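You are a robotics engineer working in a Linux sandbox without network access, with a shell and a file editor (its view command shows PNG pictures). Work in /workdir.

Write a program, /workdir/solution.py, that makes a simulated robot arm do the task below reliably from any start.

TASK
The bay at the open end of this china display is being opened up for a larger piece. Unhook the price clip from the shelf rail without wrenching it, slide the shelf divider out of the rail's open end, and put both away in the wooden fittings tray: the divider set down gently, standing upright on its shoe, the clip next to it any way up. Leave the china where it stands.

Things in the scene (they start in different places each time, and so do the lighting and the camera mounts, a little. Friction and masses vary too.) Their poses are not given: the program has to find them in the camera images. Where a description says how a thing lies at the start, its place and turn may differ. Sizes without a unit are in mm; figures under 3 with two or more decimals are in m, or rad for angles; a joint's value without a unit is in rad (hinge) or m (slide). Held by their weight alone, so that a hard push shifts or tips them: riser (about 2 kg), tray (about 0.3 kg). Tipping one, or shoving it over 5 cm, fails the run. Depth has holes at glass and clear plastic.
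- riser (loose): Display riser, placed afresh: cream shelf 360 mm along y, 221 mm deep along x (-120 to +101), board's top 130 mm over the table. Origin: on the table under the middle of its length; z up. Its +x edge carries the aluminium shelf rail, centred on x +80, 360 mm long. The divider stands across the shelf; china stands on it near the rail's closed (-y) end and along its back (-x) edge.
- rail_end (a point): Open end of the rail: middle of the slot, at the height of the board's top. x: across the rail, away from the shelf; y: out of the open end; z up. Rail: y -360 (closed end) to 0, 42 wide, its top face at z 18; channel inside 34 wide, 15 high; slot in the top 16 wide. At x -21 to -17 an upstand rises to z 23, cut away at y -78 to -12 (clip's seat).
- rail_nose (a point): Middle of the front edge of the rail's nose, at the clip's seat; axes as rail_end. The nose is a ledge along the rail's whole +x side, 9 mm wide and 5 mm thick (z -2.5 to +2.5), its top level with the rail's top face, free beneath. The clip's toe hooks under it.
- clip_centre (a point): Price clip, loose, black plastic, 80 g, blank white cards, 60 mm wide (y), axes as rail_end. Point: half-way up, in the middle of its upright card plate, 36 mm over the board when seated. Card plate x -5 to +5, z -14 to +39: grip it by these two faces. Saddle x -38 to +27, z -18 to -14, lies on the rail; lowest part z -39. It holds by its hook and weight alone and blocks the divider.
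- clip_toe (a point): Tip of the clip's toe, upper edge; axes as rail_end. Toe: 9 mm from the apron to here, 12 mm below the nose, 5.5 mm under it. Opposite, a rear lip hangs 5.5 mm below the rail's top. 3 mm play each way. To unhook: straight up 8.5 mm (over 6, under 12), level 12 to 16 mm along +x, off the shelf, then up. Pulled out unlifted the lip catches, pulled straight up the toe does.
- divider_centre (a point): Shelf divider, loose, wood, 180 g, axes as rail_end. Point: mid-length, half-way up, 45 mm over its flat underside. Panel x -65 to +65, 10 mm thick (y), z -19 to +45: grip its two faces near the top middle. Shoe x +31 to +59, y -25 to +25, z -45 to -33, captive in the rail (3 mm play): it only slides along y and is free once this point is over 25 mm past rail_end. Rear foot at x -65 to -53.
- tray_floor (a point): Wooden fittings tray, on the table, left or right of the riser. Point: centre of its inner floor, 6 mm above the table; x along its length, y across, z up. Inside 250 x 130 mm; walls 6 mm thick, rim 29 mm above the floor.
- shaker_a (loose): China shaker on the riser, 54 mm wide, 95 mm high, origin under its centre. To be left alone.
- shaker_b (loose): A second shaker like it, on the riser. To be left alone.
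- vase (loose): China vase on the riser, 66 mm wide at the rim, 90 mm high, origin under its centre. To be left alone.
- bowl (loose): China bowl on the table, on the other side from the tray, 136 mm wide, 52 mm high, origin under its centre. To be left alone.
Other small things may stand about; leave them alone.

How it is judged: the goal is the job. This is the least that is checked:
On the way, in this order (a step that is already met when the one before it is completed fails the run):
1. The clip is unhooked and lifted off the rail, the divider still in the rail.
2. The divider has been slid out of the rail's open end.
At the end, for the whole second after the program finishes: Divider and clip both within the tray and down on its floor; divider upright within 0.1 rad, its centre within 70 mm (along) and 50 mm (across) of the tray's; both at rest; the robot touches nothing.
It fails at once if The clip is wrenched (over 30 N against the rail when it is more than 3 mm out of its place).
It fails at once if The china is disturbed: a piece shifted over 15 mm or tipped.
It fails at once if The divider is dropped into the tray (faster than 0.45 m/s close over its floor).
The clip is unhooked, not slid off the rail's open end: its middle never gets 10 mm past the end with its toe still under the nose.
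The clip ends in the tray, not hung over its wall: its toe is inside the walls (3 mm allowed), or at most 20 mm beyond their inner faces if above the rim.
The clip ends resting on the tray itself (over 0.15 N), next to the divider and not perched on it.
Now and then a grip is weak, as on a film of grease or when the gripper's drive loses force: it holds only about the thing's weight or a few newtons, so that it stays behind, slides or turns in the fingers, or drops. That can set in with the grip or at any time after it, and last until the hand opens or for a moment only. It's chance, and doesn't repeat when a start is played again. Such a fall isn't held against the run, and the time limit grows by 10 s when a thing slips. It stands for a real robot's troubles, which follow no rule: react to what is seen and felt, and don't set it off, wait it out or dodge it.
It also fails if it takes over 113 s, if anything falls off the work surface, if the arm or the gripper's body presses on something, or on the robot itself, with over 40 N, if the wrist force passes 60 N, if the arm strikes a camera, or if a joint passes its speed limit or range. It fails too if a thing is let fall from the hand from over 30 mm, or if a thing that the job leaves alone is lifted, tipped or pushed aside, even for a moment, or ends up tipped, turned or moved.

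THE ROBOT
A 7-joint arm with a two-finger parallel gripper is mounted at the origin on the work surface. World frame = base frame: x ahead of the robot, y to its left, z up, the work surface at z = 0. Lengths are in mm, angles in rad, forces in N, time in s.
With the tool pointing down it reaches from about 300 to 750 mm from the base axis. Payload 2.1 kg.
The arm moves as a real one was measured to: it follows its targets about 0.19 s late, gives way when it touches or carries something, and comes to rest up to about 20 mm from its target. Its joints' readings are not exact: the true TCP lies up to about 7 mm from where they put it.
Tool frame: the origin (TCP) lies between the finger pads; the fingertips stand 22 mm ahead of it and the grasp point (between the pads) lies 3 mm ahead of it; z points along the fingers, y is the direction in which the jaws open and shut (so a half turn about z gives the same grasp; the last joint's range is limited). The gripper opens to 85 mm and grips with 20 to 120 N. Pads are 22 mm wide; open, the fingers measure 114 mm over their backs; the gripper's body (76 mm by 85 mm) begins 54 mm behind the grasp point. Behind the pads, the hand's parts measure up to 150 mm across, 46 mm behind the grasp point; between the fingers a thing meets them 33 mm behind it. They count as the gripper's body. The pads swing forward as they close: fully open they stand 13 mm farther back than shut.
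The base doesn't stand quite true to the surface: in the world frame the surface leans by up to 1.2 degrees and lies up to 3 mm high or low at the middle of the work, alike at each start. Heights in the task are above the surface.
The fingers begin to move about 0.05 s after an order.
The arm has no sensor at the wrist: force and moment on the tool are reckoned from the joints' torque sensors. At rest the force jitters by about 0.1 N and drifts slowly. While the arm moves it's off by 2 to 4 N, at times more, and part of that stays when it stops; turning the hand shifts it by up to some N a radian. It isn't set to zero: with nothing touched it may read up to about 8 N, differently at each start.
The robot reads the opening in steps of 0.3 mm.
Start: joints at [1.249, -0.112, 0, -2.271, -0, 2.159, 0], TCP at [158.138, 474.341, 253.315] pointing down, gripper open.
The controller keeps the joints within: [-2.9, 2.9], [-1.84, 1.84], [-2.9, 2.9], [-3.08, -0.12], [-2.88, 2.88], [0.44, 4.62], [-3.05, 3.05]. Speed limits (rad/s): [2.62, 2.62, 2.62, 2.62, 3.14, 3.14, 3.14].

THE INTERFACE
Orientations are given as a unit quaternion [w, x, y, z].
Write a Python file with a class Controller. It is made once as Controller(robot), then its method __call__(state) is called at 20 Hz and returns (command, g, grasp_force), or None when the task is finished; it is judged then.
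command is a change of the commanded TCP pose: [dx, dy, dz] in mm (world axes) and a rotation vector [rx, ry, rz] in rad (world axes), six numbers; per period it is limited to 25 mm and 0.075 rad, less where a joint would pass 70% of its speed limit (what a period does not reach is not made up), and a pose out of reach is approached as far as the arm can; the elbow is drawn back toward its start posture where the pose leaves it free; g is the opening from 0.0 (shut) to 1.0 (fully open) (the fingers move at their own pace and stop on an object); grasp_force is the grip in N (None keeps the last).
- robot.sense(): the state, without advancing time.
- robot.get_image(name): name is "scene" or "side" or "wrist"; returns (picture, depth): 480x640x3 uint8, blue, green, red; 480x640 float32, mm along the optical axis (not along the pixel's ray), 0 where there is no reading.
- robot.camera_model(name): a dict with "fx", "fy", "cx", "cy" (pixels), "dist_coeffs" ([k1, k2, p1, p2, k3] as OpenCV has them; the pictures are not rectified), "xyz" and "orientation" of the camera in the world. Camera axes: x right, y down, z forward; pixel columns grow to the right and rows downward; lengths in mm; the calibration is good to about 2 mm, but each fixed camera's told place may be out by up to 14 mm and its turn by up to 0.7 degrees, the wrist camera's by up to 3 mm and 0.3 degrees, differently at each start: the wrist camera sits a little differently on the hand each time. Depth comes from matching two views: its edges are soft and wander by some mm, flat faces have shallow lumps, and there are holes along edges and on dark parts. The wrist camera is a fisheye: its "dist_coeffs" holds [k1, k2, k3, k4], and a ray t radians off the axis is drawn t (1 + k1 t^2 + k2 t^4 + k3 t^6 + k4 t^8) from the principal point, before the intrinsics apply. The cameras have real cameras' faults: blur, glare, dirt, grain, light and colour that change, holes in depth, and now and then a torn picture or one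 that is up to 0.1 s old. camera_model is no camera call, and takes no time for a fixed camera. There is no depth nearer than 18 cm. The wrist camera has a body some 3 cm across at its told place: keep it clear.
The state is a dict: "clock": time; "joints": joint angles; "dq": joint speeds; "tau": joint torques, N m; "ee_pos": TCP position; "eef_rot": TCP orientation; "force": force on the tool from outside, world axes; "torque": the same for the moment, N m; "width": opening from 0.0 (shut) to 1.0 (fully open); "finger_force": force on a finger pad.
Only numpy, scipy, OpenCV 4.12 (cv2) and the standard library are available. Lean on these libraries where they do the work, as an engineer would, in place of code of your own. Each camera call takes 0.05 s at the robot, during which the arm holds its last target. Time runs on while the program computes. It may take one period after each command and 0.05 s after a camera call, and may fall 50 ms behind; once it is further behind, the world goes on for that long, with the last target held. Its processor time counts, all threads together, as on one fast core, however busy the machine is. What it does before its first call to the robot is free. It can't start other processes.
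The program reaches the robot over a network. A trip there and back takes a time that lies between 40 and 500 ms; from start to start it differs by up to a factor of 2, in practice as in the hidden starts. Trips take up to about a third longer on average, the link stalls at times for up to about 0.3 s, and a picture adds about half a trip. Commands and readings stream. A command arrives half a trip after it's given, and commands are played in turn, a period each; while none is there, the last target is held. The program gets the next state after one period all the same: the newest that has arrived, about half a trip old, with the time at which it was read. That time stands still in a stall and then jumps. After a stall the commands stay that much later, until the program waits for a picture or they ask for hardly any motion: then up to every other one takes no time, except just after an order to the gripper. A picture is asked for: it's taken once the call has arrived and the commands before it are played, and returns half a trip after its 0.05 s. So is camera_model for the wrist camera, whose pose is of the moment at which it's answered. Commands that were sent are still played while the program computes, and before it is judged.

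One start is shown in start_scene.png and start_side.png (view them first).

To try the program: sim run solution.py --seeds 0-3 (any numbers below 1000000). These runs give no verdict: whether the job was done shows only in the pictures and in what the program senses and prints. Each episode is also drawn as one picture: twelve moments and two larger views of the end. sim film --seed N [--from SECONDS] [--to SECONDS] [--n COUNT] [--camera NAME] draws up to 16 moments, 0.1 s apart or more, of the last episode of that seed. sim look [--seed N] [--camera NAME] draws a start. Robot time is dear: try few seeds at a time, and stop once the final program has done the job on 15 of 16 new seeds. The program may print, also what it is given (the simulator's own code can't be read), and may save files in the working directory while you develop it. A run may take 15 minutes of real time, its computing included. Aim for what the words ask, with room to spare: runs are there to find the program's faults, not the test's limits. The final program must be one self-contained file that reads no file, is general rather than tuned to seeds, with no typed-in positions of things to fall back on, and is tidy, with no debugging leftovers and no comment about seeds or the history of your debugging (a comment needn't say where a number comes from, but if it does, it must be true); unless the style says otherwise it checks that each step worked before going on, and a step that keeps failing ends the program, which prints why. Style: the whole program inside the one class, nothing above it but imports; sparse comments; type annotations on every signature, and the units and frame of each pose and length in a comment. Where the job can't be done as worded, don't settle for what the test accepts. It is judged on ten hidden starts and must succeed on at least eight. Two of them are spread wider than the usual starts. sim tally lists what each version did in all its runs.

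View /workdir/start_scene.png

View /workdir/start_side.png

```bash
cd /workdir; ls -la; sim --help; sim run --help; sim film --help; sim look --help; nproc; python3 -V
```

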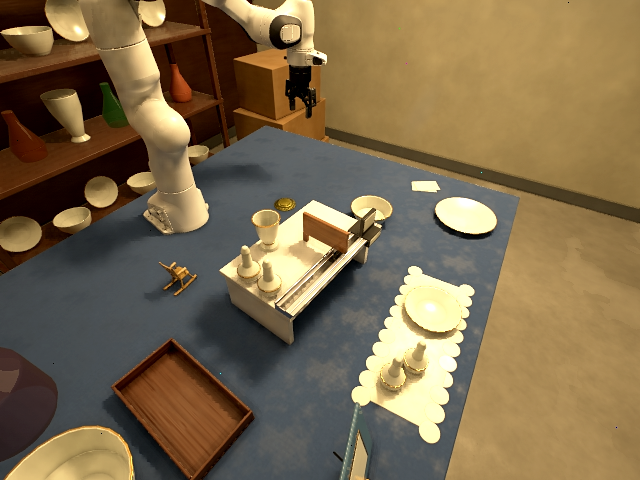

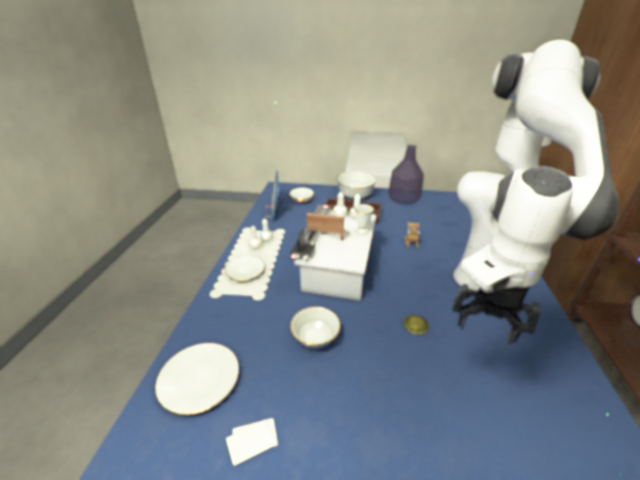

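```text
total 700
drwxr-xr-x  3 agent agent   4096 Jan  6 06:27 .
drwxr-xr-x 23 root  root    4096 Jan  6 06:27 ..
drwxr-xr-x  2 agent agent   4096 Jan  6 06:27 pics
-rw-r--r--  1 agent agent 384196 Jan  1  1970 start_scene.png
-rw-r--r--  1 agent agent 317516 Jan  1  1970 start_side.png
usage: sim [-h] {run,look,film,tally} ...

positional arguments:
  {run,look,film,tally}

options:
  -h, --help            show this help message and exit
usage: sim run [-h] [--seeds SEEDS] [--film] program

positional arguments:
  program

options:
  -h, --help     show this help message and exit
  --seeds SEEDS
  --film
usage: sim film [-h] [--seed SEED] [--from START] [--to STOP] [--n N]
                [--camera CAMERA]

options:
  -h, --help       show this help message and exit
  --seed SEED
  --from START
  --to STOP
  --n N
  --camera CAMERA
usage: sim look [-h] [--seed SEED] [--camera CAMERA]

options:
  -h, --help       show this help message and exit
  --seed SEED
  --camera CAMERA
4
Python 3.13.15
```

```bash
cd /workdir; for s in 1 2 3 4 5 6; do sim look --seed $s --camera scene; done; sim look --seed 1 --camera wrist; sim look --seed 2; ls pics; sim tally; python3 -c "import cv2,scipy,numpy;print(cv2.__version__,scipy.__version__,numpy.__version__)"; pip list 2>/dev/null
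```

```text
picture: /workdir/pics/look_1.png
picture: /workdir/pics/look_2.png
picture: /workdir/pics/look_3.png
picture: /workdir/pics/look_4.png
picture: /workdir/pics/look_5.png
picture: /workdir/pics/look_6.png
picture: /workdir/pics/look_7.png
picture: /workdir/pics/look_8.png
look_1.png
look_2.png
look_3.png
look_4.png
look_5.png
look_6.png
look_7.png
look_8.png
no runs yet
4.12.0 1.16.1 2.3.5
```

```bash
cd /workdir; python3 -c "
import cv2,numpy as np
I=[cv2.imread(f'pics/look_{i}.png') for i in range(1,9)]
print([i.shape for i in I])
I=[cv2.resize(i,(640,480)) for i in I]
cv2.imwrite('m.png',np.vstack([np.hstack(I[:3]),np.hstack(I[3:6])]))
"
```

View /workdir/m.png

View /workdir/pics/look_7.png

```text
[(480, 640, 3), (480, 640, 3), (480, 640, 3), (480, 640, 3), (480, 640, 3), (480, 640, 3), (480, 640, 3), (480, 640, 3)]
```

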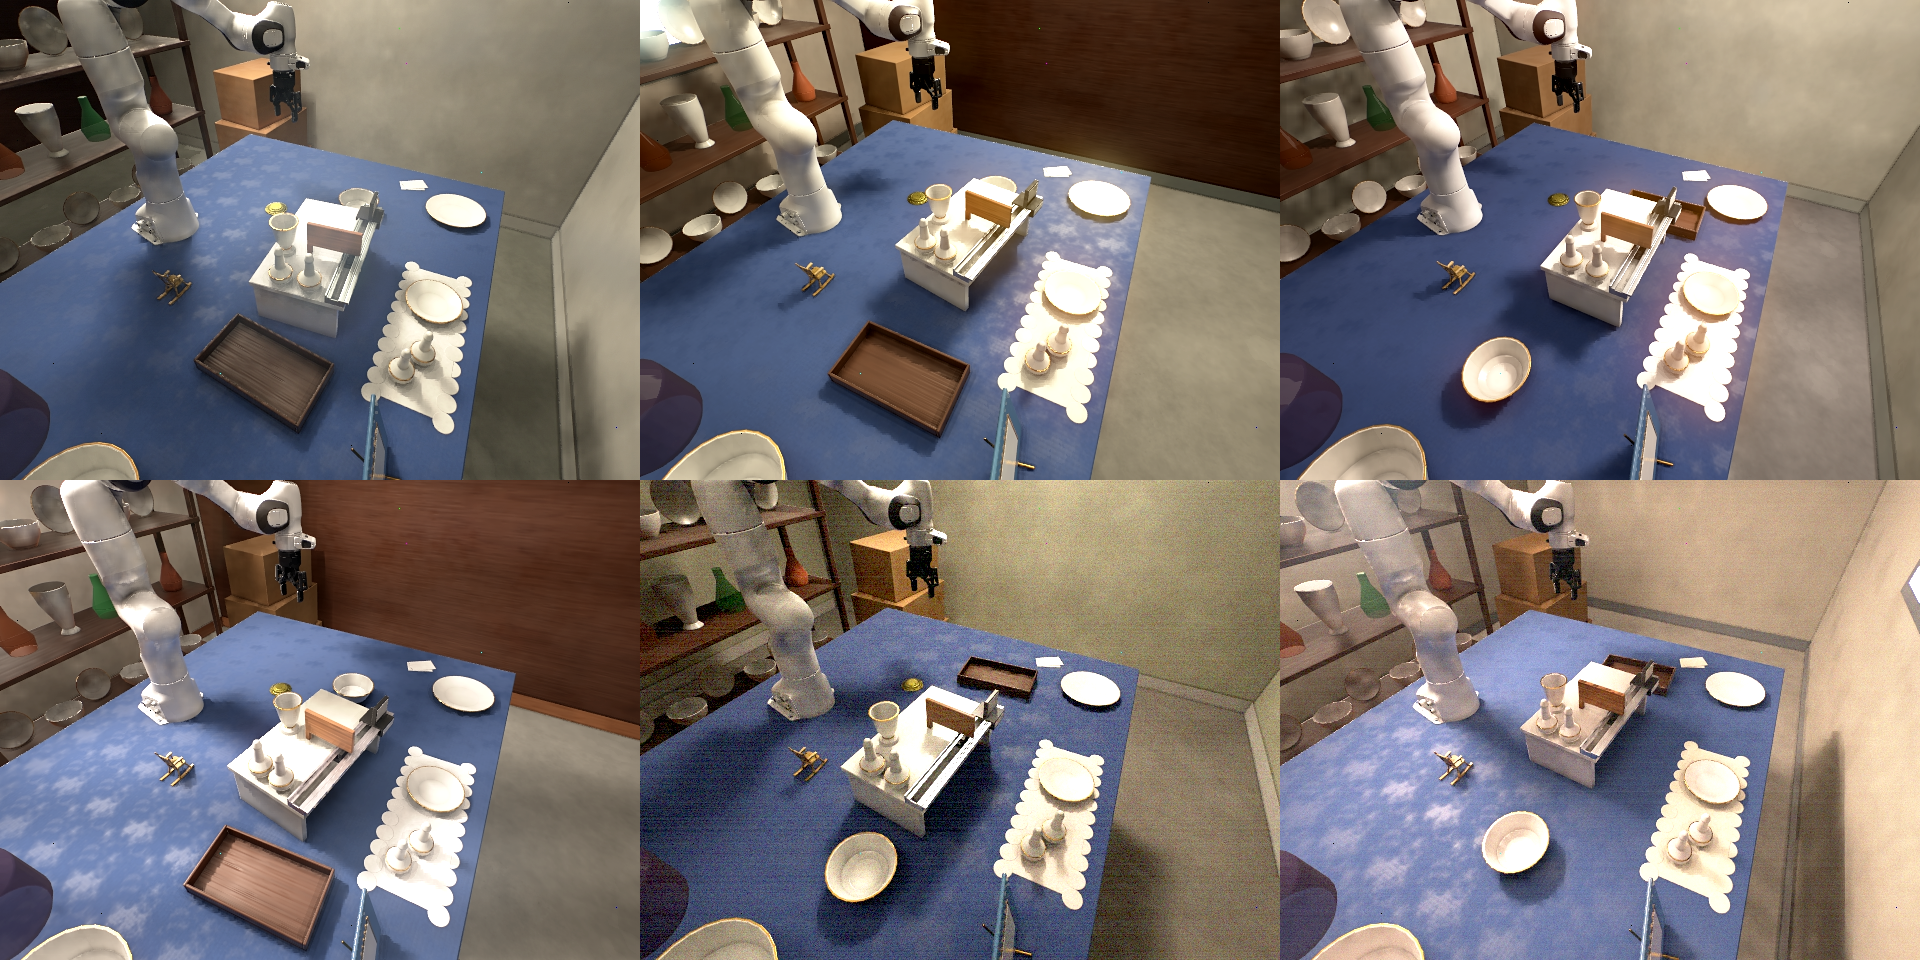

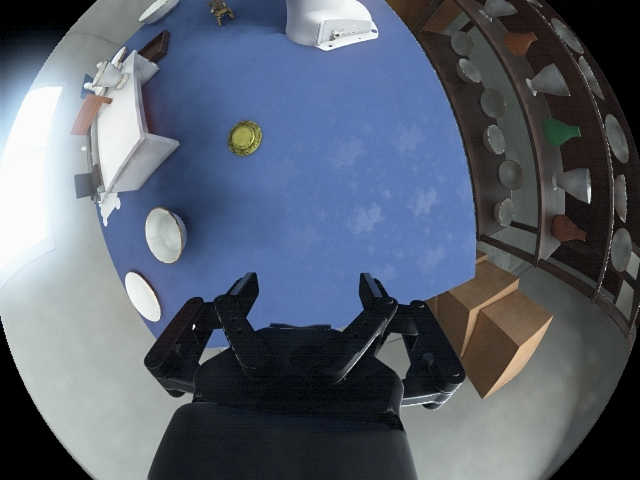

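```bash
cd /workdir; mkdir -p d; cat > probe0.py <<'E'
import numpy as np, pickle, time, os
class Controller:
    def __init__(s, robot):
        s.r=robot
        print(robot.sense())
        D={}
        for n in ['scene','side','wrist']:
            m=robot.camera_model(n); print(n,m)
            D[n]=(robot.get_image(n),m); print(robot.sense()['clock'])
        D['state']=robot.sense()
        pickle.dump(D,open('d/p0_%d.pkl'%len(os.listdir('d')),'wb'))
    def __call__(s,st): return None
E
sim run probe0.py --seeds 1; ls d pics
```

```text
seed 1: ran (2.74 s)
  peaks (forces smoothed over 0.04 s; joint_speed as a share of its limit): {'wrist_N': 0.03, 'joint_speed': 0.0}
  printed:
    {'clock': 0.0, 'joints': array([ 1.24900025e+00, -1.08051542e-01,  4.70751258e-07, -2.27440914e+00,
            8.53322529e-07,  2.15878728e+00, -1.10232284e-06]), 'dq': array([-0.0011903 ,  0.00043051,  0.00141834,  0.00176852,  0.00075231,
            0.00099866,  0.0002203 ]), 'tau': array([ 1.92107534e-01, -2.79241135e+01,  1.39142810e-01,  2.50449792e+01,
            6.60264993e-01,  3.21210699e+00, -2.27930046e-02]), 'ee_pos': array([157.55027311, 472.58028103, 249.8777325 ]), 'eef_rot': array([ 0.00221288,  0.81124936,  0.58468808, -0.00307092]), 'force': array([-0.09904645, -2.97847174, -0.88326486]), 'torque': array([-0.13727405,  0.03467577, -0.13045706]), 'finger_force': 0.0, 'width': 1.001592505854801}
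    scene {'fx': 332.17777777777775, 'fy': 332.17777777777775, 'cx': 319.5, 'cy': 239.5, 'dist_coeffs': array([ 0.001 , -0.0002,  0.    ,  0.    ,  0.    ]), 'xyz': array([ 817.66440338, -561.20001694,  667.08711723]), 'orientation': array([-0.41435367,  0.87985086,  0.21020918, -0.09992799])}
    0.275
    side {'fx': 334.0, 'fy': 334.0, 'cx': 324.92857142857144, 'cy': 240.92857142857142, 'dist_coeffs': array([-0.0207,  0.    ,  0.    ,  0.    ,  0.    ]), 'xyz': array([440.82786272, 985.17856159, 758.54120246]), 'orientation': array([ 0.01973693, -0.03377101,  0.88076804, -0.47192969])}
    0.6833
    wrist {'fx': 178.95999999999998, 'fy': 178.95999999999998, 'cx': 319.99333333333334, 'cy': 240.85333333333332, 'dist_coeffs': array([ 0.07109, -0.02798,  0.00305, -0.00044]), 'xyz': array([126.58465299, 407.04637353, 372.28032487]), 'orientation': array([0.02256505, 0.15855455, 0.97712668, 0.13990971])}
    1.3417
1 run
d:
p0_0.pkl

pics:
look_1.png
look_2.png
look_3.png
look_4.png
look_5.png
look_6.png
look_7.png
look_8.png
```

```bash
cd /workdir; cat > util.py <<'E'
import numpy as np, cv2, pickle
from scipy.spatial.transform import Rotation as Rot
def R(q): return Rot.from_quat(q,scalar_first=True).as_matrix()
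def rays(m):
    K=np.array([[m['fx'],0,m['cx']],[0,m['fy'],m['cy']],[0,0,1]])
    u,v=np.meshgrid(np.arange(640.),np.arange(480.))
    d=np.array(m['dist_coeffs'])
    if len(d)==4:
        x=(u-m['cx'])/m['fx'];y=(v-m['cy'])/m['fy'];r=np.hypot(x,y)
        t=np.linspace(0,1.6,2000);td=t*(1+d[0]*t**2+d[1]*t**4+d[2]*t**6+d[3]*t**8)
        th=np.minimum(np.interp(r,td,t),1.5);s=np.tan(th)/np.maximum(r,1e-9)
        return np.dstack([x*s,y*s,np.ones_like(x)])
    p=cv2.undistortPoints(np.dstack([u,v]).reshape(-1,1,2),K,d).reshape(480,640,2)
    return np.dstack([p,np.ones((480,640))])
def cloud(dep,m):
    return (rays(m)*dep[...,None])@R(m['orientation']).T+m['xyz']
def proj(P,m):
    c=(np.asarray(P,float)-m['xyz'])@R(m['orientation']);d=m['dist_coeffs']
    r=np.hypot(c[...,0],c[...,1])
    if len(d)==4:
        t=np.arctan2(r,c[...,2]);s=t*(1+d[0]*t**2+d[1]*t**4+d[2]*t**6+d[3]*t**8)/np.maximum(r,1e-9)
    else:
        q=(r/c[...,2])**2;s=(1+d[0]*q+d[1]*q*q)/c[...,2]
    return np.stack([c[...,0]*s*m['fx']+m['cx'],c[...,1]*s*m['fy']+m['cy']],-1)
def top(img,dep,m,res=1.5):
    P=cloud(dep,m);ok=(dep>0)&(P[...,2]<300)
    p=P[ok];c=img[ok];o=np.argsort(p[:,2]);p=p[o];c=c[o]
    H=np.zeros((int(750/res),int(1100/res),3),np.uint8);C=H.copy()
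    i=((850-p[:,0])/res).astype(int);j=((550-p[:,1])/res).astype(int)
    k=(i>=0)&(i<H.shape[0]-1)&(j>=0)&(j<H.shape[1]-1)
    col=cv2.applyColorMap(np.clip(p[:,2]+20,0,255).astype(np.uint8)[:,None],cv2.COLORMAP_TURBO)[:,0]
    for a in (0,1):
      for b in (0,1):
        H[i[k]+a,j[k]+b]=col[k];C[i[k]+a,j[k]+b]=c[k]
    return np.hstack([C,H])
E
python3 -c "
from util import *
D=pickle.load(open('d/p0_0.pkl','rb'))
cv2.imwrite('m.png',np.vstack([top(*D[n][0],D[n][1]) for n in ['scene','side','wrist']]))
s=D['state'];m=D['wrist'][1];Rt=R(s['eef_rot']);print(Rt,Rt.T@(m['xyz']-s['ee_pos']),Rt.T@R(m['orientation']))
"
```

View /workdir/m.png

```text
[[ 3.16260895e-01  9.48669234e-01 -2.39391365e-03]
 [ 9.48642025e-01 -3.16269955e-01 -7.18498737e-03]
 [-7.57329943e-03  1.36344148e-06 -9.99971322e-01]] [ -72.88692459   -8.65192421 -121.8547539 ] [[-1.07489008e-04  9.57679819e-01  2.87835636e-01]
 [-9.99999958e-01 -2.54060658e-05 -2.88908379e-04]
 [-2.69368953e-04 -2.87835655e-01  9.57679781e-01]]
```

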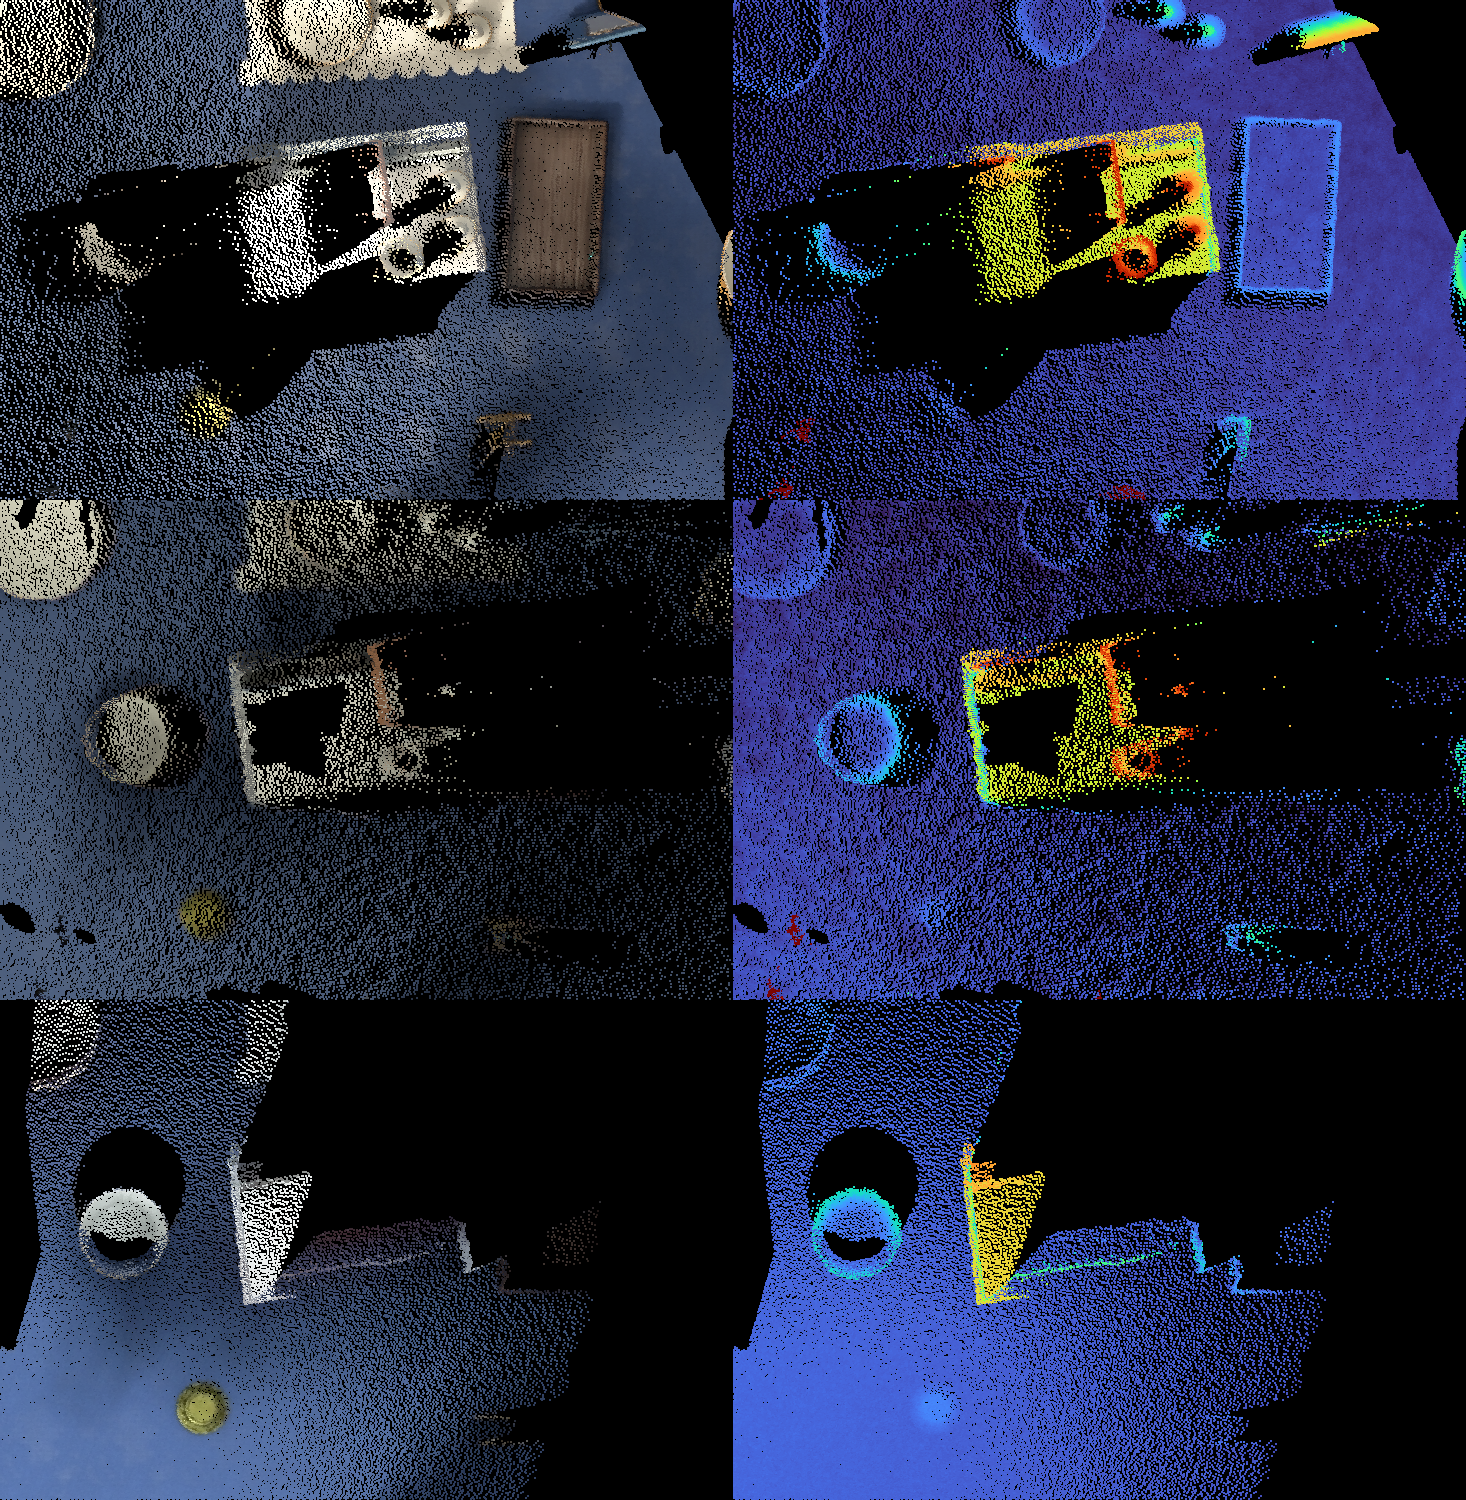

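```bash
cd /workdir; cat > probe1.py <<'E'
import numpy as np, pickle, time, os
from scipy.spatial.transform import Rotation as Rot
def down(yaw): return Rot.from_euler('z',yaw)*Rot.from_euler('x',np.pi)
class Controller:
    def __init__(s, robot):
        s.r=robot; s.D={'log':[],'w':[]}
        for n in ['scene','side']:
            s.D[n]=(robot.get_image(n),robot.camera_model(n))
        s.st=robot.sense(); s.p=s.st['ee_pos'].copy(); s.R=Rot.from_quat(s.st['eef_rot'],scalar_first=True); s.g=1.
        s.gen=s.run()
    def __call__(s,st):
        s.st=st; s.D['log'].append((st,s.p.copy(),s.R.as_quat(scalar_first=True),s.g))
        c=next(s.gen,None)
        if c is None:
            pickle.dump(s.D,open('d/p1_%d.pkl'%len(os.listdir('d')),'wb')); return None
        return c,s.g,40
    def go(s,p,R,T,lin=False):
        p0,R0=s.p.copy(),s.R; n=int(T*20); rv=(R*R0.inv()).as_rotvec()
        for i in range(1,n+1):
            u=i/n; u=u if lin else u*u*(3-2*u)
            pn=p0+(np.array(p)-p0)*u; Rn=Rot.from_rotvec(rv*u)*R0
            c=np.r_[pn-s.p,(Rn*s.R.inv()).as_rotvec()]; s.p,s.R=pn,Rn
            yield c
    def wait(s,T):
        for i in range(int(T*20)): yield np.zeros(6)
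    def snap(s):
        im=s.r.get_image('wrist'); s.D['w'].append((im,s.r.camera_model('wrist'),s.r.sense()))
    def run(s):
        h=np.pi/2
        yield from s.go([400,350,340],down(h),2)
        yield from s.go([580,150,320],down(h),2); yield from s.wait(1); s.snap()
        yield from s.go([580,150,260],down(h),1); yield from s.wait(1); s.snap()
        for d in ([0,0,8],[14,0,0],[0,0,20],[0,0,-28],[-14,0,0],[0,10,0],[0,-10,0]):
            yield from s.go(s.p+d,s.R,1.5,True); yield from s.wait(1)
        s.g=.4
        yield from s.go([560,100,300],down(0),2); yield from s.wait(1); s.snap()
        yield from s.go([540,-20,280],down(0),2); yield from s.wait(1); s.snap()
        yield from s.go([540,200,280],down(0),4,True); yield from s.wait(1)
        s.g=0
        yield from s.go([560,100,300],down(-h),2); yield from s.wait(1); s.snap()
        s.g=1
        yield from s.go([560,-330,300],down(0),3); yield from s.wait(1); s.snap()
        yield from s.go([560,-330,180],down(0),1.5); yield from s.wait(1); s.snap()
E
sim run probe1.py --seeds 1; ls d pics
```

```text
seed 1: ran (51.86 s)
  peaks (forces smoothed over 0.04 s; joint_speed as a share of its limit): {'wrist_N': 0.65, 'joint_speed': 0.37}
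seed 1 drawn, picture: /workdir/pics/film_2_1.png
1 run
d:
p0_0.pkl
p1_1.pkl

pics:
film_2_1.png
look_1.png
look_2.png
look_3.png
look_4.png
look_5.png
look_6.png
look_7.png
look_8.png
```

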